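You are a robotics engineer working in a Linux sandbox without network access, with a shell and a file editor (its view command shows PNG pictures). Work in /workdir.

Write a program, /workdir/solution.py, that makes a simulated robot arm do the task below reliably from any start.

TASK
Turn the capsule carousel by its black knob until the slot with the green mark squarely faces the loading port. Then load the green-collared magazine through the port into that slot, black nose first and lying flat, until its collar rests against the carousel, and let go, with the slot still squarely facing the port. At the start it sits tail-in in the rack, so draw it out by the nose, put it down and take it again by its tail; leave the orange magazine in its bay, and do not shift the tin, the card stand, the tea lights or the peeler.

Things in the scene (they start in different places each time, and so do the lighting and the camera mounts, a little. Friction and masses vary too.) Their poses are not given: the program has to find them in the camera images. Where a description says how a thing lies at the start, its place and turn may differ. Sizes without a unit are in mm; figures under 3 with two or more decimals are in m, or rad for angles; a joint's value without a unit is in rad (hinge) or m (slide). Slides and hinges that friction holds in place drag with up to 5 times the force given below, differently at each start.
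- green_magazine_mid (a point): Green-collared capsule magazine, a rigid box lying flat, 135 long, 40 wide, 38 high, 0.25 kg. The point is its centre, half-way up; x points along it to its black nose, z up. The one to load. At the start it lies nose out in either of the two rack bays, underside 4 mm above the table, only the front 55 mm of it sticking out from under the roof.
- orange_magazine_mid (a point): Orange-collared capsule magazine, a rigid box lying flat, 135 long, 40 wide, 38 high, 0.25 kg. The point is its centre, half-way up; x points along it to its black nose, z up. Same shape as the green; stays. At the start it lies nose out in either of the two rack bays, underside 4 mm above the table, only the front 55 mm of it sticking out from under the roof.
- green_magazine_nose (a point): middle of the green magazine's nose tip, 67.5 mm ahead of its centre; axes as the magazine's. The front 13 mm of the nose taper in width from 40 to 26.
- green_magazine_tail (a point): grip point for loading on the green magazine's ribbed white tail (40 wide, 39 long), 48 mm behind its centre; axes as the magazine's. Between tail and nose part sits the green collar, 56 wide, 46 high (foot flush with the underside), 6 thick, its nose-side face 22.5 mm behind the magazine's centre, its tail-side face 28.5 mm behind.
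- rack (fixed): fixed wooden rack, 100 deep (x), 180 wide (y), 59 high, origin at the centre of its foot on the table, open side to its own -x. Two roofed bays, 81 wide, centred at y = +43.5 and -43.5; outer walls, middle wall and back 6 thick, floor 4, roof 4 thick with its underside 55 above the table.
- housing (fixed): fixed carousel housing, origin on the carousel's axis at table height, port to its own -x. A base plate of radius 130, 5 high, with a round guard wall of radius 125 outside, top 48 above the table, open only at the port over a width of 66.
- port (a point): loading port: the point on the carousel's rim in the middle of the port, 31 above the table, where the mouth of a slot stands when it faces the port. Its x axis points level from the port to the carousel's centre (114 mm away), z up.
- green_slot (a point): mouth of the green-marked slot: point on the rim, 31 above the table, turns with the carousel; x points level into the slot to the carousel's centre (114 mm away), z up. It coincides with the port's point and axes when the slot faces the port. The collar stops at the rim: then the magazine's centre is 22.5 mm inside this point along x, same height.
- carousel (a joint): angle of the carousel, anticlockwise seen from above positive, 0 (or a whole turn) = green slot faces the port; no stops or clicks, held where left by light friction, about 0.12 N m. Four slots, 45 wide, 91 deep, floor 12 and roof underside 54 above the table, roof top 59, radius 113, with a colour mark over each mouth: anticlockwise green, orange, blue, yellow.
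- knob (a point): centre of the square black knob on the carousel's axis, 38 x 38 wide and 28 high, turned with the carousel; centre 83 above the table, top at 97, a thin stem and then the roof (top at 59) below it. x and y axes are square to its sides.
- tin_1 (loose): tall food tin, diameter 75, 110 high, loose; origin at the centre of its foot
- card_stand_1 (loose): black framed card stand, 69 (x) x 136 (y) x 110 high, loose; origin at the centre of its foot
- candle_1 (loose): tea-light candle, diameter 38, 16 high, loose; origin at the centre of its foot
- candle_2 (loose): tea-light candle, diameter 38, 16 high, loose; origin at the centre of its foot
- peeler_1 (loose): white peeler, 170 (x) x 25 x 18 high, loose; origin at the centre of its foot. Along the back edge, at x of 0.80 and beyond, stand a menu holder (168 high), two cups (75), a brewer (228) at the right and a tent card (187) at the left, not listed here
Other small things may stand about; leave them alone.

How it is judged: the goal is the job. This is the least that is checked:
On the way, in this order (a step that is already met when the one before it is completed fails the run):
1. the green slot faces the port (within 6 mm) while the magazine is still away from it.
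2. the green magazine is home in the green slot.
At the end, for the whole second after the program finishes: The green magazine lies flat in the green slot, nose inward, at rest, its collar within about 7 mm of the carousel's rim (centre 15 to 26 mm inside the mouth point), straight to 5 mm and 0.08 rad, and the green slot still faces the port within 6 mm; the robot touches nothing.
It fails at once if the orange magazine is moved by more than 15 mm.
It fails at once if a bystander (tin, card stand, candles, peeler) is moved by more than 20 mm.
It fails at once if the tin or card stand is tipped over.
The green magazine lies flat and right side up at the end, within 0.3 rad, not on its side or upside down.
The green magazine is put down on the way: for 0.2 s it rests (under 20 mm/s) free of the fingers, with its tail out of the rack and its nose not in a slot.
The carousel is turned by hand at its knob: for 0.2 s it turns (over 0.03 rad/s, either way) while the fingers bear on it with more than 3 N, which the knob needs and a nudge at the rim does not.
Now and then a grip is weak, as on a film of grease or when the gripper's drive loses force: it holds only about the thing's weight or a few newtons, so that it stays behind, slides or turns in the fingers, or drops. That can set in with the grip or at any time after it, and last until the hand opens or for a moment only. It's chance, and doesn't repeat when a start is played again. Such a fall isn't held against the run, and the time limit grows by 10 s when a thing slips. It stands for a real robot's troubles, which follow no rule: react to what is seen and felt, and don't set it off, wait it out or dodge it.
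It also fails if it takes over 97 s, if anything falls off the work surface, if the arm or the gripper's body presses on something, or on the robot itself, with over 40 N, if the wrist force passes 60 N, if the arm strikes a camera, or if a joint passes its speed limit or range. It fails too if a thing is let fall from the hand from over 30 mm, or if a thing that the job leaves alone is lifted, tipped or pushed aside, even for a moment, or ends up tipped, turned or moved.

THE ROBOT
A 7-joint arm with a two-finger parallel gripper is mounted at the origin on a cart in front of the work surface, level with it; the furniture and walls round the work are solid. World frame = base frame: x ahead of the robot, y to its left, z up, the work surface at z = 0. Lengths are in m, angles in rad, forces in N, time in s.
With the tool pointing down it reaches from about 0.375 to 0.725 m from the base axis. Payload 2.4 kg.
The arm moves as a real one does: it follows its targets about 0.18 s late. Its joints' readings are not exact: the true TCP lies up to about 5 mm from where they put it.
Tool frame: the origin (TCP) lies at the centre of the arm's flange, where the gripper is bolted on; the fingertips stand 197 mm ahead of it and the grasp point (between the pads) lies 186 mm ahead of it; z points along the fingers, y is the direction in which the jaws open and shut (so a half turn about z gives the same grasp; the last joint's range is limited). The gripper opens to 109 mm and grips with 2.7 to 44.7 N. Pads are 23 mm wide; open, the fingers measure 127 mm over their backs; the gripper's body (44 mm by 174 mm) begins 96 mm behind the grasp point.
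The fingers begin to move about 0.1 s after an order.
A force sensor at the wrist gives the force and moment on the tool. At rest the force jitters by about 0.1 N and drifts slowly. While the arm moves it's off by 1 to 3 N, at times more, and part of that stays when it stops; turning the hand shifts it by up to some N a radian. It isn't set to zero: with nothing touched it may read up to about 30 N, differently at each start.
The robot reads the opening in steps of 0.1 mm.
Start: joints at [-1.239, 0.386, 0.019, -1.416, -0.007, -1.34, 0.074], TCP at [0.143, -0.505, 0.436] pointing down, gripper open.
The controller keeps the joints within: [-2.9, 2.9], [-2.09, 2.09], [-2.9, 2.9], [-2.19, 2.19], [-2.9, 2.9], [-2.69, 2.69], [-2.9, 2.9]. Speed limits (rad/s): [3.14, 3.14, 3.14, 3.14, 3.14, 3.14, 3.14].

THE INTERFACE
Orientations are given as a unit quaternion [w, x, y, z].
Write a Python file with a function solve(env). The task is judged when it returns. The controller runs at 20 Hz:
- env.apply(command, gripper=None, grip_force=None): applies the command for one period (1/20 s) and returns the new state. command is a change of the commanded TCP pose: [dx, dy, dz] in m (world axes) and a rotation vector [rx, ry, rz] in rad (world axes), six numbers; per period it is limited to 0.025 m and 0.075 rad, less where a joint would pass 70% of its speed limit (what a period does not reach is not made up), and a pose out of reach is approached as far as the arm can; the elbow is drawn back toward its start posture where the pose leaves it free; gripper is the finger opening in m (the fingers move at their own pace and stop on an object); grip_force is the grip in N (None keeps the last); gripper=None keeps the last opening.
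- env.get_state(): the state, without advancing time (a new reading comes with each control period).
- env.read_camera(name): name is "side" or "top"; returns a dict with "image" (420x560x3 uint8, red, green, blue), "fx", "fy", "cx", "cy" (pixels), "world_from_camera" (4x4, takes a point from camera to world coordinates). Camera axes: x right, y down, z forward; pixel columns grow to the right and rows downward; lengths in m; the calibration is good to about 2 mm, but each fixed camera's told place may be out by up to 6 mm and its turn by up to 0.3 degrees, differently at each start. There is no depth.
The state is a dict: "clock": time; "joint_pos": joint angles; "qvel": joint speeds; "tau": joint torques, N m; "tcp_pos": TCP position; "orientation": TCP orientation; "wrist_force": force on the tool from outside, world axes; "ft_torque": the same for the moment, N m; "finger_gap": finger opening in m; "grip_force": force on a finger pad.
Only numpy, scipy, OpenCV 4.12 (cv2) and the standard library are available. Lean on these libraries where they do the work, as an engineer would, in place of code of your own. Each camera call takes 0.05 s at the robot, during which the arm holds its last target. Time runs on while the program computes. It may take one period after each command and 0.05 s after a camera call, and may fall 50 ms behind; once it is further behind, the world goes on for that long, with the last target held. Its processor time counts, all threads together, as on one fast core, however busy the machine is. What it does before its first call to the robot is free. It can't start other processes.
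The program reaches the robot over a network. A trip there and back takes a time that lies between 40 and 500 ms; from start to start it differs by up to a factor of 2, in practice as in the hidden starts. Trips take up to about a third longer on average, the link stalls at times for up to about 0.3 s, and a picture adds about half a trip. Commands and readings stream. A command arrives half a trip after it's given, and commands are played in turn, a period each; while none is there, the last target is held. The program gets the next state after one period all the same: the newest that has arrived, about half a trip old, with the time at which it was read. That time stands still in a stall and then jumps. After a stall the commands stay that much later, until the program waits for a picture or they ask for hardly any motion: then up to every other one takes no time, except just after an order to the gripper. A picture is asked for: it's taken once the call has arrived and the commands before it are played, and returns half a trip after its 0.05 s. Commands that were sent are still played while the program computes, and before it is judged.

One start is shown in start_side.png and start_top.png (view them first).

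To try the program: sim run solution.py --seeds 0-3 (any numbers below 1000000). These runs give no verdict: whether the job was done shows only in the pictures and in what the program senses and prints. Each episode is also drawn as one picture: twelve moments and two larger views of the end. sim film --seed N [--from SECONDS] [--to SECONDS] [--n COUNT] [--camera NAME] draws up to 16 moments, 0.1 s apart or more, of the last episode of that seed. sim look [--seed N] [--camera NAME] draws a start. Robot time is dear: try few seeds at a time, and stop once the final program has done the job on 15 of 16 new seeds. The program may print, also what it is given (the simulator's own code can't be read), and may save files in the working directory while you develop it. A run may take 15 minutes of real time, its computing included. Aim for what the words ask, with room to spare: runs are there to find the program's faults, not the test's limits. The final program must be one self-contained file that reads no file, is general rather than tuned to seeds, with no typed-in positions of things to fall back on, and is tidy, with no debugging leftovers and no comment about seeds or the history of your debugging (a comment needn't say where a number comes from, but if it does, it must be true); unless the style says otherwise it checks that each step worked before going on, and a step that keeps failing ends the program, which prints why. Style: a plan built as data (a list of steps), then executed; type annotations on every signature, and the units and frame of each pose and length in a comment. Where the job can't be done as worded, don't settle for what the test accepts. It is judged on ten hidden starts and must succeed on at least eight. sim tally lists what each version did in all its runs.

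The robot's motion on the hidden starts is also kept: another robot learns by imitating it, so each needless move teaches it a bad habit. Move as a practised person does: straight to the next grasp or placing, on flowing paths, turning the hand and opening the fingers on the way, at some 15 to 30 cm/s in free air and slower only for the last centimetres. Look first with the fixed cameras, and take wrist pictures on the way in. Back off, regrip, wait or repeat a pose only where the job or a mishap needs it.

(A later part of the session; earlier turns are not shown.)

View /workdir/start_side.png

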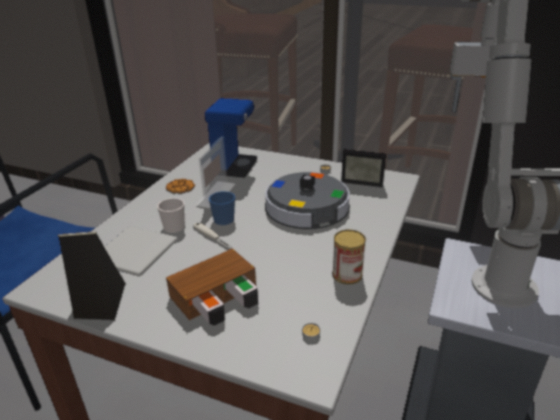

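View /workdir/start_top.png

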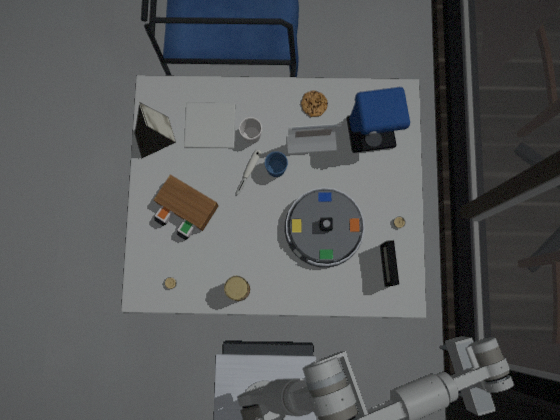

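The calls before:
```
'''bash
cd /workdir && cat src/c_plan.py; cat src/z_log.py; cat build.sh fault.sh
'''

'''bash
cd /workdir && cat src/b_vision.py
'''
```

```text
# -------------------------------------------------------------------------------- planning

class Shape:
    """Signed distance (m) from the magazine and the fingers at it, in the magazine's own frame."""

    SPAN, PITCH = 0.16, 0.0005  # m

    def __init__(self, outlines: Sequence[np.ndarray]) -> None:
        inside = np.zeros((2 * round(self.SPAN / self.PITCH) + 1,) * 2, np.uint8)
        for outline in outlines:
            corners = (np.c_[outline.real, outline.imag] + self.SPAN) / self.PITCH
            cv2.fillConvexPoly(inside, np.round(corners).astype(np.int32), 1)
        distance = ndimage.distance_transform_edt(1 - inside) - ndimage.distance_transform_edt(inside)
        distance = ndimage.gaussian_filter(distance * self.PITCH, 1.0)
        self.table = np.dstack([distance, *np.gradient(distance, self.PITCH)[::-1]]).astype(np.float32)

    def __call__(self, own: np.ndarray) -> np.ndarray:
        """Distance (m) and its slopes along x and y, for a 2D array of points (m, own frame)."""
        cells = ((own + self.SPAN * (1 + 1j)) / self.PITCH).astype(np.complex64)
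        return cv2.remap(self.table, cells.view(np.float32).reshape(*own.shape, 2), None,
                         cv2.INTER_LINEAR, borderMode=cv2.BORDER_REPLICATE)


def fingers_at(grip: float, opening: float) -> np.ndarray:
    """Outline (m, magazine's frame) of the fingers at an x (m) and an opening (m)."""
    return rectangle(grip - FINGER_HALF_WIDTH, grip + FINGER_HALF_WIDTH, opening / 2 + FINGER_THICKNESS)


MAGAZINE_OUTLINES = (NOSE_OUTLINE, BODY_OUTLINE, COLLAR_OUTLINE, TAIL_OUTLINE)
HELD = {x: Shape([*MAGAZINE_OUTLINES, fingers_at(x, 2 * HALF_WIDTH)]) for x in (NOSE_GRIP, TAIL_GRIP)}
RESTING = Shape([*MAGAZINE_OUTLINES, *(fingers_at(x, MAGAZINE_OPENING) for x in (NOSE_GRIP, TAIL_GRIP))])

LOOSE_MARGIN, FIXED_MARGIN = 0.035, 0.014  # m of room that is sought
LEAST_LOOSE_GAP, LEAST_FIXED_GAP = 0.003, -0.002  # m; a fixed wall may guide the magazine
TURN_LENGTH = np.array([1.0, 1.0, 0.06])  # m of path that a change of x, y and heading counts as
LONGEST_DETOUR = 0.42  # m of lattice cost beyond the straight line; past that, lift it over
CARRY_HEIGHT, SLOT_LIFT = 0.008, 0.002  # m, of the underside above the table and the slot's floor
CARRY_SPEED = 0.22  # m/s


@dataclass(frozen=True)
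class Grip:
    """How the hand holds the magazine."""

    x: float  # m, of the pads' middle in the magazine's frame
    height: float  # m, of the grasp point above the underside
    lean: float = 0.0  # rad, towards the nose

    @property
    def shape(self) -> Shape:
        """The magazine with the fingers on it."""
        return HELD[NOSE_GRIP if self.x > 0 else TAIL_GRIP]

    def wrist(self, poses: np.ndarray) -> np.ndarray:
        """The point (m, scene frame) below the wrist at each pose of the magazine."""
        return place(poses, self.x + WRIST_LEVER * np.sin(self.lean))

    def out_of_reach(self, poses: np.ndarray) -> np.ndarray:
        """How far (m) the wrist is beyond reach at each pose (scene frame); inwards is negative."""
        radius = np.abs(self.wrist(poses))
        return radius - np.clip(radius, REACH[0] + 0.005, REACH[1])


# Leaning reaches nearer to the base. The hand then grips higher, to keep its body above the tin,
# and further back on the tail, to keep the fingers off the collar.
BY_NOSE = [Grip(NOSE_GRIP, NOSE_GRIP_HEIGHT + 0.02 * lean, lean) for lean in (0.0, 0.1)]
BY_TAIL = [Grip(TAIL_GRIP - 0.015 * lean, TAIL_GRIP_HEIGHT + 0.02 * lean, lean) for lean in (0.0, 0.11, 0.22, 0.33)]


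def least_lean(grips: list[Grip], poses: np.ndarray) -> Grip:
    """The first of the grips that reaches all the poses (scene frame), or else the last."""
    return next((grip for grip in grips if not grip.out_of_reach(poses).any()), grips[-1])


def twist(poses: np.ndarray) -> np.ndarray:
    """The wrist's turn (rad) with the nose at poses (scene frame): nought with the nose to the base."""
    return wrap(poses[..., 2] - np.angle(place(poses, NOSE_GRIP)) - np.pi - 0.8) + 0.8


@dataclass
class Route:
    """A way for the held magazine."""

    grip: Grip
    poses: np.ndarray  # scene frame
    heights: np.ndarray  # m, of the underside
    speeds: np.ndarray  # m/s at most


class Obstacles:
    """Everything on the table as discs (m, scene frame)."""

    def __init__(self, scene: Scene, port_open: bool) -> None:
        def chain(corners: np.ndarray, pitch: float) -> np.ndarray:
            return np.concatenate([np.linspace(a, b, int(abs(b - a) / pitch) + 2)
                                   for a, b in zip(corners[:-1], corners[1:])])

        wall_x, wall_y = RACK_HALF_DEPTH - RACK_WALL / 2, RACK_HALF_WIDTH - RACK_WALL / 2
        rack_walls = np.r_[chain(rectangle(-wall_x, wall_x, wall_y), 0.012), chain(np.array([-wall_x, wall_x]), 0.012)]
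        stand = rectangle(0.008 - STAND_HALF_DEPTH, STAND_HALF_DEPTH - 0.008, STAND_HALF_WIDTH - 0.006)
        groups = [  # centres, radius, loose, weight, height
            (place(scene.rack, rack_walls), RACK_WALL / 2, False, 0.7, RACK_HEIGHT),
            (place(scene.orange, np.array([0.010, 0.030, 0.048])), HALF_WIDTH + 0.002, True, 0.4, RACK_FLOOR + HEIGHT),
            (np.array([scene.tin]), TIN_RADIUS, True, 1.0, TIN_HEIGHT),
            (np.array(scene.candles), CANDLE_RADIUS, True, 1.0, CANDLE_HEIGHT),
            (place(scene.stand, chain(np.r_[stand, stand[0]], 0.015)), 0.008, True, 0.4, STAND_HEIGHT),
            (scene.clutter, 0.010, True, 0.3, TIN_HEIGHT)]
        mouth_angle = np.arcsin((PORT_HALF_WIDTH + 0.004) / GUARD_RADIUS)
        if port_open:
            guard = np.exp(1j * np.arange(mouth_angle, 1.5, 0.1)) * (GUARD_RADIUS - 0.003)
            slot = RIM_RADIUS - np.arange(0.006, 0.060, 0.010) + 1j * (SLOT_HALF_WIDTH + 0.004)
            half = np.r_[guard, slot]
            groups.append((scene.axis + np.r_[half, half.conj()] * np.exp(1j * scene.port_angle), 0.004,
                           False, 0.5, ROOF_HEIGHT))
        else:
            groups.append((scene.axis + circle(PLATE_RADIUS - 0.04), 0.041, False, 0.7, ROOF_HEIGHT))
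        self.centres = np.concatenate([group[0] for group in groups])
        self.radii, self.loose, self.weights, self.heights = (
            np.concatenate([np.full(len(group[0]), group[k]) for group in groups]) for k in range(1, 5))
        self.loose = self.loose.astype(bool)
        self.margins = np.where(self.loose, LOOSE_MARGIN, FIXED_MARGIN)

    def distances(self, shape: Shape, poses: np.ndarray) -> np.ndarray:
        """Room (m) between the shape at each pose (scene frame; rows) and each disc (columns)."""
        return shape(relative(poses[:, None], self.centres))[..., 0] - self.radii

    def slack(self, shape: Shape, poses: np.ndarray, loose_gap: float = LEAST_LOOSE_GAP) -> np.ndarray:
        """Room (m) beyond the least that is allowed, at each pose (scene frame)."""
        return (self.distances(shape, poses) - np.where(self.loose, loose_gap, LEAST_FIXED_GAP)).min(1)

    def crowding(self, shape: Shape, poses: np.ndarray) -> tuple[np.ndarray, np.ndarray]:
        """A cost for each pose (scene frame) that is about 1 at a touch, and its gradient."""
        own = relative(poses[:, None], self.centres)
        distance = shape(own)
        within = np.maximum(1 - (distance[..., 0] - self.radii) / self.margins, 0)
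        push = 4 * self.weights * within ** 3 / self.margins * (distance[..., 1] + 1j * distance[..., 2])
        force = push.sum(1) * np.exp(1j * poses[:, 2])
        return (self.weights * within ** 4).sum(1), np.c_[force.real, force.imag, (own.conj() * push).imag.sum(1)]


class Lattice:
    """The cheapest ways for the held magazine over the table from a start, on a grid of poses."""

    UNIT = np.array([0.009, 0.009, 0.14])  # m, m, rad between nodes
    SPARE = np.array([0.20, 0.13, 0.9])  # m, m, rad of grid beyond the two ends

    def __init__(self, obstacles: Obstacles, grip: Grip, start: np.ndarray, goal: np.ndarray) -> None:
        end = make_pose(relative(start, place(goal)), goal[2] - start[2])
        low = np.floor((np.minimum(end, 0) - self.SPARE) / self.UNIT).astype(int)
        size = np.ceil((np.maximum(end, 0) + self.SPARE) / self.UNIT).astype(int) - low + 1
        cells = (np.stack(np.indices(size), -1) + low) * self.UNIT
        points = place(start, cells[..., 0] + 1j * cells[..., 1])
        poses = np.stack([points.real, points.imag, start[2] + cells[..., 2]], -1)

        toll = np.zeros(size)
        for centre, radius, margin, loose in zip(obstacles.centres, obstacles.radii, obstacles.margins, obstacles.loose):
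            near = np.abs(points[..., 0] - centre) < HALF_LENGTH + 0.003 + radius + margin
            if near.any():
                gap = grip.shape((centre - points[near][:, :1]) * np.exp(-1j * poses[0, 0, :, 2]))[..., 0] - radius
                within = np.maximum(1 - gap / margin, 0) ** 2
                toll[near] = np.maximum(toll[near], np.where(gap < (0 if loose else -0.004), np.inf, 12 * within ** 2))
        toll[(grip.out_of_reach(poses) != 0) | (twist(poses) > WRIST_STRETCH) | (points.real < WORK_AREA[0].real + 0.02)
             | (np.abs(points.imag) > WORK_AREA[1].imag - 0.05)] = np.inf
        self.first, self.last = (np.ravel_multi_index(np.round(pose / self.UNIT).astype(int) - low, size)
                                 for pose in (np.zeros(3), end))
        toll.flat[[self.first, self.last]] = 0.0
        for axis in range(3):  # a closed rim keeps neighbours from wrapping round
            np.moveaxis(toll, axis, 0)[[0, -1]] = np.inf

        self.toll, self.poses = toll.ravel(), poses.reshape(-1, 3)
        self.poses[self.last] = goal
        nodes = np.flatnonzero(np.isfinite(self.toll))[:, None]
        moves = np.array([move for move in product((-1, 0, 1), repeat=3) if move > (0, 0, 0)])
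        neighbours = nodes + moves @ [size[1] * size[2], size[2], 1]
        edges = (np.linalg.norm(moves * self.UNIT * TURN_LENGTH, axis=1)
                 * (1 + (self.toll[nodes] + self.toll[neighbours]) / 2))
        usable = np.isfinite(edges)
        graph = sparse.csr_matrix((edges[usable], (np.broadcast_to(nodes, usable.shape)[usable], neighbours[usable])),
                                  shape=(toll.size, toll.size))
        self.costs, self.previous = sparse.csgraph.dijkstra(graph, directed=False, indices=self.first,
                                                            return_predecessors=True)

    def way_to(self, node: int) -> np.ndarray:
        """The poses (scene frame) from the start to a node."""
        way = [node]
        while self.previous[way[-1]] >= 0:
            way.append(self.previous[way[-1]])
        return self.poses[way[::-1]]


def lengths(path: np.ndarray, scale: np.ndarray) -> np.ndarray:
    """Distance (m) along a path up to each of its rows, its columns weighed by the scale."""
    return np.r_[0.0, np.cumsum(np.linalg.norm(np.diff(path * scale, axis=0), axis=1) + 1e-9)]


def resample(path: np.ndarray, scale: np.ndarray, count: int) -> np.ndarray:
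    """The path as a number of evenly spaced rows."""
    along = lengths(path, scale)
    return interpolate.interp1d(along, path, axis=0)(np.linspace(0, along[-1], count))


def rounded_path(corners: np.ndarray, scale: np.ndarray, cut: float) -> np.ndarray:
    """A dense path through the rows, each corner rounded off by up to the cut (m) either side."""
    corners = corners[np.r_[True, np.diff(lengths(corners, scale)) > 1e-4]]
    legs = np.diff(lengths(corners, scale))
    rows, u = [corners[:1]], np.linspace(0, 1, 20)[:, None]
    for k in range(1, len(corners) - 1):
        before, after = (corners[k] + (corners[k + way] - corners[k]) * min(0.5, cut / leg)
                         for way, leg in ((-1, legs[k - 1]), (1, legs[k])))
        rows.append((1 - u) ** 2 * before + 2 * u * (1 - u) * corners[k] + u ** 2 * after)
    return resample(np.vstack([*rows, corners[-1:]]), scale, int(legs.sum() / 0.002) + 3)


def smooth(obstacles: Obstacles, grip: Grip, rough: np.ndarray) -> np.ndarray:
    """The rough path (poses, scene frame) as a spline that bends little and keeps its distance."""
    length = lengths(rough, TURN_LENGTH)[-1]
    count = int(length / 0.016) + 5
    knots = np.r_[0, 0, 0, np.linspace(0, 1, count - 2), 1, 1, 1]
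    basis = interpolate.BSpline(knots, np.eye(count), 3)
    samples = np.linspace(0, 1, 4 * count)
    value, slope, bend = (basis(samples, order) / length ** order for order in range(3))
    points = interpolate.interp1d(samples, resample(rough, TURN_LENGTH, len(samples)) * TURN_LENGTH, axis=0)(
        np.convolve(knots[1:-1], np.ones(3) / 3, "valid").clip(0, 1))
    stiffness = 0.02 * slope.T @ slope + 2e-5 * bend.T @ bend
    # Control points move only across the path, so they cannot slip past a narrow place.
    tangents = ndimage.gaussian_filter1d(np.gradient(points, axis=0), 1.0, axis=0, mode="nearest")
    across = 0.01 * linalg.block_diag(np.zeros((3, 0)), *(linalg.null_space(t[None]) for t in tangents[1:-1]),
                                      np.zeros((3, 0)))

    def cost(shifts: np.ndarray) -> tuple[float, np.ndarray]:
        control = points + (across @ shifts).reshape(-1, 3)
        poses = value @ control / TURN_LENGTH
        crowding, gradient = obstacles.crowding(grip.shape, poses)
        beyond, wrist = grip.out_of_reach(poses) / 0.005, grip.wrist(poses)
        pull = 2 * beyond / 0.005 * wrist / np.abs(wrist)
        gradient += np.c_[pull.real, pull.imag, ((wrist - place(poses)).conj() * pull).imag]
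        return (crowding.sum() + beyond @ beyond + (control * (stiffness @ control)).sum(),
                across.T @ (value.T @ gradient / TURN_LENGTH + 2 * stiffness @ control).ravel())

    best = optimize.minimize(cost, np.zeros(across.shape[1]), jac=True, method="L-BFGS-B",
                             options={"maxfun": 120, "ftol": 1e-5}).x
    return basis(np.linspace(0, 1, 16 * count)) @ (points + (across @ best).reshape(-1, 3)) / TURN_LENGTH


def ramp(fraction: np.ndarray) -> np.ndarray:
    """A smooth rise from 0 to 1 as the fraction goes from 0 to 1."""
    return (1 - np.cos(np.pi * np.clip(fraction, 0, 1))) / 2


def plan_entry(scene: Scene, start: np.ndarray) -> Route:
    """The route from a start (pose, scene frame) at the port to just past home, by the tail."""
    skew, floor = wrap(start[2] - scene.port[2]), scene.floor(start)
    start = make_pose(place(start), scene.port[2] + skew)
    grip = least_lean(BY_TAIL, np.array([start, scene.at_port(0.0, 0.3 * skew)]))
    obstacles = Obstacles(scene, True)
    if scene.depth(start) > -0.003:
        poses = np.linspace(start, scene.at_port(scene.depth(start) + 0.01), 10)
    else:
        # Be square by the time the nose is in, unless a bystander calls for going in at a slant.
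        for square_at in (0.006, 0.025, 0.045):
            mouth = scene.at_port(0.3 * square_at - 0.008, 15 * square_at * skew)
            poses = smooth(obstacles, grip, np.array([start, mouth, scene.at_port(square_at)]))
            in_reach = np.abs(grip.out_of_reach(poses)).max() < 0.008
            if in_reach and obstacles.slack(grip.shape, poses, 0.012).min() >= 0:
                break
        if not in_reach or obstacles.slack(grip.shape, poses).min() < 0:
            raise Impossible("a bystander blocks the way into the port, and it must not be moved")
    poses = np.vstack([poses, np.linspace(poses[-1], scene.at_port(HOME_DEPTH + 0.016), 100)[1:]])
    depth = scene.depth(poses)
    run_up = np.clip(-0.016 - depth[0], 1e-4, 0.012)  # m in which to finish the lift
    lifted = ramp(0.55 + 0.45 * lengths(poses, TURN_LENGTH) / run_up)
    speeds = np.interp(depth, [-0.020, -0.006, 0.012, 0.022, HOME_DEPTH - 0.022, HOME_DEPTH - 0.006],
                       [0.08, 0.028, 0.028, 0.12, 0.12, 0.025])
    speeds = np.minimum(speeds, np.where(depth < 0, np.maximum(8 * obstacles.slack(grip.shape, poses), 0.03), 1.0))
    return Route(grip, poses, floor + (SLOT_FLOOR + SLOT_LIFT - floor) * lifted, speeds)


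def choose_rest(scene: Scene) -> np.ndarray:
    """The pose (scene frame) at which to put the magazine down: before the port, as square as may be."""
    choices = np.array(list(product((-0.032, -0.023), np.radians(np.arange(-56, 57, 4)), (0.0, -0.007, 0.007))))
    poses = np.array([scene.at_port(*choice) for choice in choices])
    table = Obstacles(scene, False)
    cost = table.crowding(RESTING, poses)[0] + 0.6 * np.abs(choices[:, 1]) + 5 * np.abs(choices[:, 2])
    cost += np.maximum(twist(poses) - WRIST_RANGE - 0.2, 0) + 3 * np.abs(BY_TAIL[0].out_of_reach(poses))
    cost[(table.slack(RESTING, poses) < 0) | (twist(poses) > WRIST_STRETCH) | (BY_NOSE[-1].out_of_reach(poses) != 0)
         | (BY_TAIL[-1].out_of_reach(poses) != 0)] = np.inf
    for best in np.argsort(cost)[:min(6, np.isfinite(cost).sum())]:
        with suppress(Impossible):
            plan_entry(scene, poses[best])
            return poses[best]
    raise Impossible("a bystander blocks the way into the port, and it must not be moved")


def low_route(scene: Scene, obstacles: Obstacles, grip: Grip, rough: np.ndarray) -> Optional[Route]:
    """The route by the nose just above the table along a rough path (poses, scene frame), if it is clear."""
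    poses = smooth(obstacles, grip, rough)
    slack = obstacles.slack(grip.shape, poses)
    if slack.min() < min(slack[0], 0.0):
        return None
    along, floor = lengths(poses, TURN_LENGTH), scene.floor(poses[0])
    in_rack = scene.in_rack(poses, 0.005)
    free = ramp((along - along[in_rack].max()) / 0.03) if in_rack.any() else np.ones(len(poses))
    lift = floor + 0.0025
    heights = floor + (lift - floor + (CARRY_HEIGHT - lift) * free) * ramp(along / 0.006)
    return Route(grip, poses, heights, np.clip(14 * slack, 0.05, CARRY_SPEED))


def over_route(scene: Scene, obstacles: Obstacles, grip: Grip, lattice: Lattice,
               goal: np.ndarray) -> Optional[Route]:
    """The route by the nose that draws the magazine clear, then lifts it over what is in the way."""
    reached = np.flatnonzero(np.isfinite(lattice.costs) & (lattice.toll < 0.5))
    reached = reached[~scene.in_rack(lattice.poses[reached], 0.014)]
    if not len(reached):
        return None
    to_go = np.linalg.norm((lattice.poses[reached] - goal) * TURN_LENGTH, axis=1)
    clear = reached[np.argmin(lattice.costs[reached] + 0.2 * lattice.toll[reached] + 0.5 * to_go)]
    if clear == lattice.first:
        out = Route(grip, lattice.poses[[clear]], np.zeros(1), np.array([CARRY_SPEED]))
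    elif (out := low_route(scene, obstacles, grip, lattice.way_to(clear))) is None:
        return None
    across = np.linspace(out.poses[-1], goal, 40)
    tall = (obstacles.distances(grip.shape, across).min(0) < 0.02) * obstacles.heights
    arch = rounded_path(np.array([[*out.poses[-1], out.heights[-1]], [*out.poses[-1], tall.max() + 0.018],
                                  [*goal, tall.max() + 0.018], [*goal, CARRY_HEIGHT]]), np.r_[TURN_LENGTH, 1.0], 0.035)[1:]
    return Route(grip, np.vstack([out.poses, arch[:, :3]]), np.r_[out.heights, arch[:, 3]],
                 np.r_[out.speeds, np.full(len(arch), CARRY_SPEED)])


def plan_carry(scene: Scene, goal: np.ndarray) -> Route:
    """The route by the nose from where the magazine lies to the goal (pose, scene frame)."""
    obstacles, start = Obstacles(scene, False), scene.magazine
    # The wrist has its room for an anticlockwise turn.
    goal = make_pose(place(goal), start[2] + wrap(goal[2] - start[2] - np.pi / 2) + np.pi / 2)
    grip = least_lean(BY_NOSE, np.array([start, goal]))
    lattice = Lattice(obstacles, grip, start, goal)
    route = None
    if lattice.costs[lattice.last] < lengths(np.array([start, goal]), TURN_LENGTH)[-1] + LONGEST_DETOUR:
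        route = low_route(scene, obstacles, grip, np.vstack([start, lattice.way_to(lattice.last)[1:-1], goal]))
    route = route or over_route(scene, obstacles, grip, lattice, goal)
    if route is None:
        raise Impossible("the bystanders leave no way to draw the magazine out")
    return route




# ---- development logging
import pickle, time, os
_solve = solve
FAULTS=[]
class _Rec:
    def __init__(s, env): s.env=env; s.L=[]; s.P=[]; s.tag=''; s.job=None; s.f=None; s.last=''; s.mask=0
    def get_state(s): return s.env.get_state()
    def apply(s,c,gripper=None,grip_force=None):
        now=len(s.L)*.05
        if s.tag!=s.last: s.last=s.tag; s.t0=now
        if s.f is None and FAULTS and FAULTS[0][0]==s.tag and now-s.t0>=FAULTS[0][1]:
            s.f=FAULTS.pop(0); s.tf=now; print('   inject',s.f); grip_force=2.7
            if 'loose' in s.f[3]: gripper=.0415
        elif s.f is not None:
            if gripper: s.f=None
            elif now-s.tf>s.f[2]: s.f=None; grip_force=44.; gripper=0.; s.mask=now+.5
        st=s.env.apply(c,gripper=gripper,grip_force=grip_force)
        if (s.f is not None and 'grease' in s.f[3] or now<s.mask) and st['finger_gap']>.02: st=dict(st,grip_force=44.)
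        s.L.append((s.tag,s.job.arm.hand.copy(),s.job.arm.felt(),st)); return st
    def read_camera(s,n):
        r=s.env.read_camera(n); s.P.append((s.tag,n,r,s.job.arm.hand.copy(),s.env.get_state(),None if s.job.scene is None else dict(s.job.scene.__dict__),s.job.correction)); return r
def solve(env):
    rec=_Rec(env); np.set_printoptions(precision=1,suppress=True,linewidth=200)
    def wrapm(m):
        def f(job):
            rec.tag=m.__name__; rec.job=job; k0=len(rec.L)
            try: m(job)
            finally:
                a=job.arm;s=job.scene;x='';n=m.__name__
                if n=='survey' and job.carry: x='axis %.4f %.4f turn %.0f skew %.0f h %.0f'%(s.axis.real,s.axis.imag,np.degrees(wrap(s.port_angle-s.slot_angle)),np.degrees(wrap(job.rest[2]-s.port[2])),job.carry.heights.max()*1e3)
                if n=='turn_knob': x='offset %.1f %.1f grip %.0f'%(a.offset.real*1e3,a.offset.imag*1e3,min([99]+[l[3]['grip_force'] for l in rec.L[k0+3:]]))
                if n in('release_knob',): x='slot err mm %.1f'%(wrap(s.slot_angle-s.port_angle)*114)
                if n=='let_go': rec.left=s.magazine.copy()
                if n=='inspect':
                    d=relative(rec.left,place(s.magazine)); x='seen-held %.1f %.1f %.1fdeg depth %.1f match %s slot %.1f'%(d.real*1e3,d.imag*1e3,np.degrees(wrap(s.magazine[2]-rec.left[2])),s.depth(s.magazine)*1e3,M,wrap(s.slot_angle-s.port_angle)*114);M.clear()
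                if n=='push_home':
                    Q=rec.L[k0:]
                    mm=min(Q,key=lambda l:abs(abs(complex(*l[2][:2])-s.axis)-.114-.0675+job.route.grip.x))
                    x='depth %.1f lean %.2f lift %.1f grip %.0f'%(job.reached*1e3,job.route.grip.lean,(mm[2][2]-Q[0][2][2])*1e3,min(l[3]['grip_force'] for l in Q))
                if n=='carry_to_port': x='grip %.0f %s'%(min(l[3]['grip_force'] for l in rec.L[k0:]),M);M.clear()
                if n=='survey': M.clear()
                if x: print('%.1f %s %s'%(a.state['clock'],n,x))
        return f
    M=[]; global fit_magazine; _fm=fit_magazine
    def fit_magazine(*a):
        r=_fm(*a);M.append(round(float(r[1]),2));return r
    old=[(st.moves,st.ending) for st in PLAN]
    for st in PLAN: st.moves=[wrapm(m) for m in st.moves]; st.ending=[wrapm(m) for m in st.ending]
    try: _solve(rec)
    finally:
        for st,o in zip(PLAN,old): st.moves,st.ending=o
        fit_magazine=_fm
        k=len([f for f in os.listdir('log') if f.startswith('r')]); pickle.dump((rec.L,rec.P),open('log/r%d.pkl'%k,'wb')); print('log',k)
cat src/[a-e]_*.py > solution.py; cat solution.py src/z_log.py > logged.py
(cat logged.py; echo "FAULTS=$2") > faulty$1.py; sim run faulty$1.py --seeds $1 | grep -v "^1 run"; rm faulty$1.py
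```

```text
# ---------------------------------------------------------------------------------- seeing

@dataclass
class Solid:
    """An upright convex prism, or a flat patch, as a camera would see it."""

    outline: np.ndarray  # m, scene frame
    bottom: float  # m above the table
    top: float  # m above the table
    shade: float = 1.0  # 1 where it has the colour that is sought, 0 where not


class Picture:
    """One camera picture, its colours scaled so that the table is white."""

    def __init__(self, shot: dict, correction: Sequence[float] = (0.0,) * 6) -> None:
        self.focal = np.array([shot["fx"], shot["fy"]])  # pixels
        self.centre = np.array([shot["cx"], shot["cy"]])  # pixels
        self.told = shot["world_from_camera"]
        self.correct(correction)
        self.rgb = shot["image"].astype(np.float32)
        table = self.sample(self.rgb, grid(*WORK_AREA, 0.02), 0.0).reshape(-1, 3)
        self.rgb /= np.median(table[table.sum(1) >= np.median(table.sum(1))], axis=0)
        self.hsv = cv2.cvtColor(self.rgb, cv2.COLOR_RGB2HSV)

    def correct(self, correction: Sequence[float]) -> None:
        """Take the camera to stand at its told pose plus a shift (m) and a turn (rad), scene axes."""
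        self.eye = self.told[:3, 3] + correction[:3]
        self.axes = Rotation.from_rotvec(correction[3:]).as_matrix() @ self.told[:3, :3]

    def pixels(self, points: np.ndarray, height: Any) -> np.ndarray:
        """Column and row at which points (m, scene frame) at a height (m) appear."""
        rays = (np.stack(np.broadcast_arrays(points.real, points.imag, height), -1) - self.eye) @ self.axes
        return self.focal * rays[..., :2] / rays[..., 2:] + self.centre

    def sample(self, image: np.ndarray, points: np.ndarray, height: float) -> np.ndarray:
        """The image's values at a 2D array of points (m, scene frame) at a height (m)."""
        return cv2.remap(image, self.pixels(points, height).astype(np.float32), None, cv2.INTER_LINEAR,
                         borderMode=cv2.BORDER_REPLICATE)

    def tint(self, hues: tuple[int, int], saturation: float) -> np.ndarray:
        """Image that is 1 in the hue range, fading to 0 from the saturation down to a third of it."""
        hue, strength, value = cv2.split(self.hsv)
        return (np.clip(1.5 * strength / saturation - 0.5, 0, 1)
                * ((hue > hues[0]) & (hue < hues[1]) & (strength * value > 0.04)))

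    def silhouette(self, solid: Solid) -> np.ndarray:
        """The solid's outline in pixels."""
        corners = self.pixels(solid.outline, np.reshape([solid.bottom, solid.top], (2, -1)))
        return cv2.convexHull(corners.reshape(-1, 2).astype(np.float32))[:, 0]

    def behind(self, points: np.ndarray, height: float, solids: Sequence[Solid]) -> bool:
        """Whether a solid covers any of the points (m, scene frame) at a height (m)."""
        return any(cv2.pointPolygonTest(self.silhouette(solid), tuple(pixel.tolist()), False) >= 0
                   for solid in solids for pixel in self.pixels(points.ravel(), height))

    def fit(self, image: np.ndarray, model: Callable[[np.ndarray], list[Solid]], guess: np.ndarray,
            hidden: Sequence[Solid] = ()) -> tuple[np.ndarray, float]:
        """Pose (scene frame) near the guess at which the model's drawing best matches the image.

        The model lists its solids from back to front. Pixels on hidden solids are left out.
        Also returns the match, from 0 to 1.
        """
        outline = np.vstack([self.silhouette(solid) for solid in model(guess)])
        size = np.array(image.shape[::-1])
        low = np.clip(outline.min(0).astype(int) - 10, 0, size - 2)
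        high = np.clip(outline.max(0).astype(int) + 10, low + 2, size)

        def draw(solids: Sequence[Solid]) -> np.ndarray:
            canvas = np.zeros(4 * (high - low)[::-1], np.uint8)
            for solid in solids:
                corners = (self.silhouette(solid) - low) * 4 + 1.5
                cv2.fillConvexPoly(canvas, np.round(corners * 16).astype(np.int32),
                                   255 * solid.shade, cv2.LINE_AA, 4)
            small = cv2.resize(canvas, tuple(high - low), interpolation=cv2.INTER_AREA)
            return cv2.GaussianBlur(small.astype(np.float32) / 255, (0, 0), 1.0)

        visible = draw(hidden) < 0.2
        seen = cv2.GaussianBlur(image[low[1]:high[1], low[0]:high[0]], (0, 0), 0.7)[visible]
        if seen.sum() < 15:
            return guess, 0.0
        unit = np.array([0.001, 0.001, 0.02])  # one difference step: m, m, rad

        def misfit(steps: np.ndarray) -> np.ndarray:
            drawn = draw(model(guess + steps * unit))[visible]
            return drawn / (np.linalg.norm(drawn) + 1e-6) - seen / np.linalg.norm(seen)

        def slopes(steps: np.ndarray) -> np.ndarray:
            return np.stack([misfit(steps + d) - misfit(steps - d) for d in np.eye(3) / 2], 1)

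        result = optimize.least_squares(misfit, np.zeros(3), slopes, x_scale=5.0, ftol=1e-3, max_nfev=15)
        drawn_anything = draw(model(guess + result.x * unit))[visible].sum() > 10
        return guess + result.x * unit, (1.0 - result.cost) * drawn_anything


MAP_PITCH = 0.002  # m
TABLE_MAP = grid(*WORK_AREA, MAP_PITCH)  # m, scene frame


def blobs(mask: np.ndarray, least: float, most: float = 1.0) -> list[np.ndarray]:
    """Points (m, scene frame) of each patch in a mask over TABLE_MAP with an area (m2) in range."""
    _, labels, stats, _ = cv2.connectedComponentsWithStats(mask.astype(np.uint8))
    areas = stats[:, cv2.CC_STAT_AREA] * MAP_PITCH ** 2
    return [TABLE_MAP[labels == k] for k in range(1, len(areas)) if least < areas[k] < most]


def box_pose(points: np.ndarray) -> np.ndarray:
    """Pose of the least rectangle round points (m), heading across its long sides."""
    centre, size, degrees = cv2.minAreaRect(np.c_[points.real, points.imag].astype(np.float32))
    return np.array([*centre, np.radians(degrees + 90 * (size[0] > size[1]))])


def find_marks(picture: Picture, axis: complex, slot_angle: float,
               hidden: Sequence[Solid] = ()) -> dict[int, complex]:
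    """Middles (m, scene frame) of the colour marks in full view, by quarter turns from green."""
    pitch = 0.001  # m
    window = grid(-0.030 - 0.034j, 0.030 + 0.034j, pitch) + MARK_RADIUS
    knob = Solid(axis + circle(0.6 * KNOB_WIDTH), ROOF_HEIGHT, KNOB_TOP)
    marks = {}
    for quarter, hues in enumerate(MARK_HUES):
        points = axis + window * np.exp(1j * slot_angle) * 1j ** quarter
        if picture.behind(points[16:-16:9, 18:-18:12], ROOF_HEIGHT, [knob, *hidden]):
            continue
        weight = picture.sample(picture.tint(hues, 0.35), points, ROOF_HEIGHT)
        labels, count = ndimage.label(weight > 0.3)
        if count:
            weight *= labels == 1 + np.bincount(labels.ravel())[1:].argmax()
        if 0.9e-3 < weight.sum() * pitch ** 2 < 2.2e-3:
            marks[quarter] = (weight * points).sum() / weight.sum()
    return marks


def find_slot(picture: Picture, axis: complex, hidden: Sequence[Solid] = ()) -> Optional[float]:
    """Direction (rad, scene frame) from the axis (m) to the green slot, if the marks show it."""
    angles = np.radians(np.arange(0, 360, 2))
    ring = axis + (MARK_RADIUS + np.array([[-0.008], [0.0], [0.008]])) * np.exp(1j * angles)
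    votes = sum(picture.sample(picture.tint(hues, 0.35), axis + (ring - axis) * 1j ** quarter, ROOF_HEIGHT)
                for quarter, hues in enumerate(MARK_HUES)).sum(0)
    rough = angles[ndimage.gaussian_filter1d(votes, 4, mode="wrap").argmax()]
    marks = find_marks(picture, axis, rough, hidden)
    if not marks:
        return None
    # A slanted view measures best across its line of sight, so trust the marks that move that way.
    spokes = np.array([mark - axis for mark in marks.values()])
    moved = picture.pixels(axis + spokes * np.exp(0.1j), ROOF_HEIGHT) - picture.pixels(axis + spokes, ROOF_HEIGHT)
    weights = (moved ** 2).sum(1)
    return float(np.angle((weights * spokes * (-1j) ** np.array(list(marks))).sum()))


def find_carousel(top: Picture) -> tuple[complex, float]:
    """The carousel's axis (m) and its green slot's direction (rad), scene frame."""
    greens, blues = (blobs(top.sample(top.tint(hues, 0.35), TABLE_MAP, ROOF_HEIGHT) > 0.5, 6e-4, 2.5e-3)
                     for hues in (GREEN, BLUE))
    for green, blue in product(greens, blues):
        span = green.mean() - blue.mean()
        if abs(abs(span) - 2 * MARK_RADIUS) < 0.012:
            marks = find_marks(top, blue.mean() + span / 2, np.angle(span))
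            if len(marks) == 4:
                axis = sum(marks.values()) / 4
                return axis, find_slot(top, axis)
    raise Mishap("the carousel's marks are not all in view")


def find_port(top: Picture, side: Picture, axis: complex) -> float:
    """Direction (rad, scene frame) from the axis (m) to the white strip on the port's sill."""
    angles = np.radians(np.arange(0, 360, 0.2))
    ring = axis + np.arange(0.117, 0.1245, 0.001)[:, None] * np.exp(1j * angles)
    strip, flank, blur = np.ones(61) / 61, -np.ones(25) / 25, np.zeros(10)  # steps of 0.2 degrees
    scores = []
    for picture in (top, side):
        light = np.log(picture.sample(picture.rgb.min(2), ring, PLATE_HEIGHT) + 0.05).mean(0)
        sides = [ndimage.correlate1d(light, np.r_[left * flank, blur, strip, blur, (1 - left) * flank], mode="wrap")
                 for left in (0, 1)]
        scores.append(np.maximum(sides[0] + sides[1] + np.minimum(*sides), 0))
    # Both views pick the place; only the top one, which nothing can half hide, measures it.
    near = scores[0] * (np.abs(wrap(angles - angles[(2 * scores[0] + scores[1]).argmax()])) < 0.12)
    if near.max() < 0.2:
        raise Mishap("the port is not seen")
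    return float(np.angle((np.maximum(near - 0.7 * near.max(), 0) * np.exp(1j * angles)).sum()))


def fit_rack(picture: Picture, guess: np.ndarray) -> tuple[np.ndarray, float]:
    """Pose (scene frame) and match of the rack, by its outline away from the open side."""
    mouth = Solid(place(guess, rectangle(-0.120, -0.040, RACK_HALF_WIDTH + 0.02)), 0.03, RACK_HEIGHT)
    return picture.fit(picture.tint(WOOD, 0.25), lambda pose: [Solid(place(pose, RACK_OUTLINE), 0.0, RACK_HEIGHT)],
                       guess, [mouth])


def find_rack(top: Picture, green_patches: list[np.ndarray]) -> np.ndarray:
    """Pose of the rack (scene frame); its open side is the one with a green patch (m) before it."""
    roof = cv2.morphologyEx(top.sample(top.tint(WOOD, 0.25), TABLE_MAP, RACK_HEIGHT), cv2.MORPH_OPEN,
                            cv2.getStructuringElement(cv2.MORPH_ELLIPSE, (21, 21)))
    found = blobs(roof > 0.5, 0.012, 0.03)
    if not found:
        raise Mishap("the rack is not in view")
    guess = box_pose(max(found, key=len))
    if min((relative(guess, patch.mean()) for patch in green_patches), key=abs).real > 0:
        guess[2] += np.pi
    pose, match = fit_rack(top, guess)
    if match < 0.95:
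        raise Mishap("the rack is not seen clearly")
    return make_pose(place(pose), wrap(pose[2]))


def fit_magazine(picture: Picture, hues: tuple[int, int], guess: np.ndarray, floor: float,
                 hidden: Sequence[Solid]) -> tuple[np.ndarray, float]:
    """Pose (scene frame) and match of a magazine lying at a height (m), by its collar and label."""
    def model(pose: np.ndarray) -> list[Solid]:
        parts = [Solid(place(pose, TAIL_OUTLINE), floor, floor + HEIGHT, 0.0),
                 Solid(place(pose, COLLAR_OUTLINE), floor, floor + COLLAR_HEIGHT),
                 Solid(place(pose, BODY_OUTLINE), floor, floor + HEIGHT, 0.0),
                 Solid(place(pose, rectangle(LABEL_BACK, LABEL_FRONT, LABEL_HALF_WIDTH)),
                       floor + HEIGHT, floor + HEIGHT)]
        seen_from_tail = relative(pose, complex(*picture.eye[:2])).real < COLLAR_FRONT
        return [parts[k] for k in (2, 3, 1, 0)] if seen_from_tail else parts

    return picture.fit(picture.tint(hues, 0.45), model, guess, hidden)


def find_in_rack(top: Picture, rack: np.ndarray, hues: tuple[int, int], bay: float) -> tuple[np.ndarray, float]:
    """Pose (scene frame) and match of a magazine that lies nose out in a bay (m, rack's y)."""
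    guess = make_pose(place(rack, HALF_LENGTH - STICK_OUT - RACK_HALF_DEPTH + 1j * bay), rack[2] + np.pi)
    hidden = [Solid(place(rack, RACK_OUTLINE - 0.002), 0.0 if hues == ORANGE else RACK_HEIGHT, RACK_HEIGHT)]
    return fit_magazine(top, hues, guess, RACK_FLOOR, hidden)


def find_round_things(top: Picture, axis: complex, rack: np.ndarray) -> tuple[complex, list[complex]]:
    """Middles (m, scene frame) of the tin and of the tea lights."""
    brass = top.tint(BRASS, 0.2)
    on_rack = relative(rack, TABLE_MAP)
    free = (np.abs(TABLE_MAP - axis) > RIM_RADIUS) & ((np.abs(on_rack.real) > 0.055) | (np.abs(on_rack.imag) > 0.095))
    disc = cv2.getStructuringElement(cv2.MORPH_ELLIPSE, (2 * int(TIN_RADIUS / MAP_PITCH) + 1,) * 2)
    lids = cv2.filter2D(top.sample(brass, TABLE_MAP, TIN_HEIGHT) * free, -1, disc / disc.sum())
    if lids.max() < 0.7:
        raise Mishap("the tin is not in view")
    lid, _ = top.fit(brass, lambda p: [Solid(place(p) + circle(TIN_RADIUS), TIN_HEIGHT - 0.01, TIN_HEIGHT)],
                     make_pose(TABLE_MAP.flat[lids.argmax()], 0.0))
    wax = (top.sample(brass, TABLE_MAP, CANDLE_HEIGHT * 0.7) > 0.5) & free
    candles = [patch.mean() for patch in blobs(wax & (np.abs(TABLE_MAP - place(lid)) > 0.05), 6e-4, 2e-3)]
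    return place(lid), candles


def find_stand(top: Picture, axis: complex, rack: np.ndarray) -> np.ndarray:
    """Pose (scene frame) of the card stand: a dark bar that is lighter all round."""
    light = np.log(top.sample(top.rgb.mean(2), TABLE_MAP, STAND_HEIGHT / 2) + 0.2)
    light[(np.abs(TABLE_MAP - axis) < PLATE_RADIUS) | (np.abs(TABLE_MAP - place(rack)) < 0.11)] = np.median(light)
    window = grid(-0.080 - 0.080j, 0.080 + 0.080j, MAP_PITCH)

    def best(rows: slice, columns: slice, headings: np.ndarray) -> np.ndarray:
        found = []
        for heading in headings:
            own = window[::rows.step, ::rows.step] * np.exp(-1j * heading)
            outside = np.maximum(np.abs(own.real) - 0.017, np.abs(own.imag) - STAND_HALF_WIDTH)
            bar, border = outside < 0, (outside > 0) & (outside < 0.009)
            contrast = cv2.filter2D(light[rows, columns], -1, border / border.sum() - bar / bar.sum(),
                                    borderType=cv2.BORDER_REPLICATE)
            found.append((contrast.max(), make_pose(TABLE_MAP[rows, columns].flat[contrast.argmax()], heading)))
        return max(found, key=lambda item: item[0])[1]

    rough = best(slice(None, None, 2), slice(None, None, 2), np.radians(np.arange(0, 180, 10)))
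    middle = np.unravel_index(np.abs(TABLE_MAP - place(rough)).argmin(), TABLE_MAP.shape)
    return best(*(slice(max(k - 50, 0), k + 50, 1) for k in middle), rough[2] + np.radians(np.arange(-8, 9, 2)))


def find_clutter(top: Picture, known: Sequence[Solid]) -> np.ndarray:
    """Points (m, scene frame) on thin dark lines or colour that no known solid explains."""
    value = top.hsv[..., 2].copy()
    lines = cv2.morphologyEx(value, cv2.MORPH_BLACKHAT, np.ones((3, 3))) > 0.12
    marked = (lines | (top.hsv[..., 1] * value > 0.2)).astype(np.float32)
    for solid in known:
        outline = np.round(top.silhouette(solid)).astype(np.int32)
        cv2.fillConvexPoly(marked, outline, 0.0)
        cv2.polylines(marked, [outline], True, 0.0, 9)
    points = np.concatenate([[], *blobs(top.sample(marked, TABLE_MAP, 0.01) > 0.3, 1e-4)])
    return np.unique(np.round(points, 2))


def furniture(scene: Scene, picture: Picture, point: complex) -> list[Solid]:
    """Those of the rack, the tin and the card stand that could hide things at a point (m, scene frame)."""
    solids = [Solid(place(scene.rack, RACK_OUTLINE), 0.0, RACK_HEIGHT),
              Solid(scene.tin + circle(TIN_RADIUS), 0.0, TIN_HEIGHT),
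              Solid(place(scene.stand, rectangle(-0.018, 0.018, STAND_HALF_WIDTH)), 0.0, STAND_HEIGHT)]
    foot = complex(*picture.eye[:2])
    overhead = picture.eye[2] > 2 * abs(point - foot)
    return [solid for solid in solids if overhead or abs(solid.outline.mean() - foot) < abs(point - foot)]


def register(side: Picture, scene: Scene) -> np.ndarray:
    """Correct the side camera's pose so that it sees the marks and the rack where the scene has them."""
    spread = np.repeat([0.005, 0.003], 3)  # m, rad by which told poses are typically out
    hidden, correction = furniture(scene, side, scene.axis), np.zeros(6)
    for _ in range(3):
        marks = find_marks(side, scene.axis, scene.slot_angle, hidden)
        known = [scene.axis + MARK_RADIUS * np.exp(1j * scene.slot_angle) * 1j ** quarter for quarter in marks]
        rack, match = fit_rack(side, scene.rack)
        if match > 0.95:
            known.append(place(scene.rack))
        seen = side.pixels(np.array([*marks.values(), place(rack)])[:len(known)], ROOF_HEIGHT)

        def misfit(trial: np.ndarray) -> np.ndarray:
            side.correct(trial * spread)
            return np.r_[trial, (side.pixels(np.array(known), ROOF_HEIGHT) - seen).ravel() / 0.3]

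        correction = optimize.least_squares(misfit, np.zeros(6), loss="soft_l1", f_scale=2.0).x * spread
        side.correct(correction)
    return correction


def read_scene(top_shot: dict, side_shot: dict) -> tuple[Scene, np.ndarray]:
    """The scene, and the side camera's correction into its frame, with the arm out of the way."""
    top = Picture(top_shot)
    axis, slot_angle = find_carousel(top)
    rack = find_rack(top, blobs(top.sample(top.tint(GREEN, 0.35), TABLE_MAP, HEIGHT) > 0.5, 3e-4))
    (magazine, match), bay = max(((find_in_rack(top, rack, GREEN, y), y) for y in (BAY_OFFSET, -BAY_OFFSET)),
                                 key=lambda found: found[0][1])
    if match < 0.85:
        raise Mishap("the green magazine is not seen in the rack")
    orange, _ = find_in_rack(top, rack, ORANGE, -bay)
    orange = make_pose(place(orange, NOSE_GRIP) + NOSE_GRIP * np.exp(1j * rack[2]), rack[2] + np.pi)
    tin, candles = find_round_things(top, axis, rack)
    scene = Scene(axis, slot_angle, rack, magazine, orange, tin, find_stand(top, axis, rack), candles)
    side = Picture(side_shot)
    correction = register(side, scene)
    scene.port_angle = find_port(top, side, axis)
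    scene.clutter = find_clutter(top, [
        *furniture(scene, top, axis), Solid(axis + circle(PLATE_RADIUS), 0.0, ROOF_HEIGHT),
        Solid(place(rack, RACK_OUTLINE - STICK_OUT), 0.0, HEIGHT),
        *(Solid(candle + circle(CANDLE_RADIUS), 0.0, CANDLE_HEIGHT) for candle in candles)])
    return scene, correction
```

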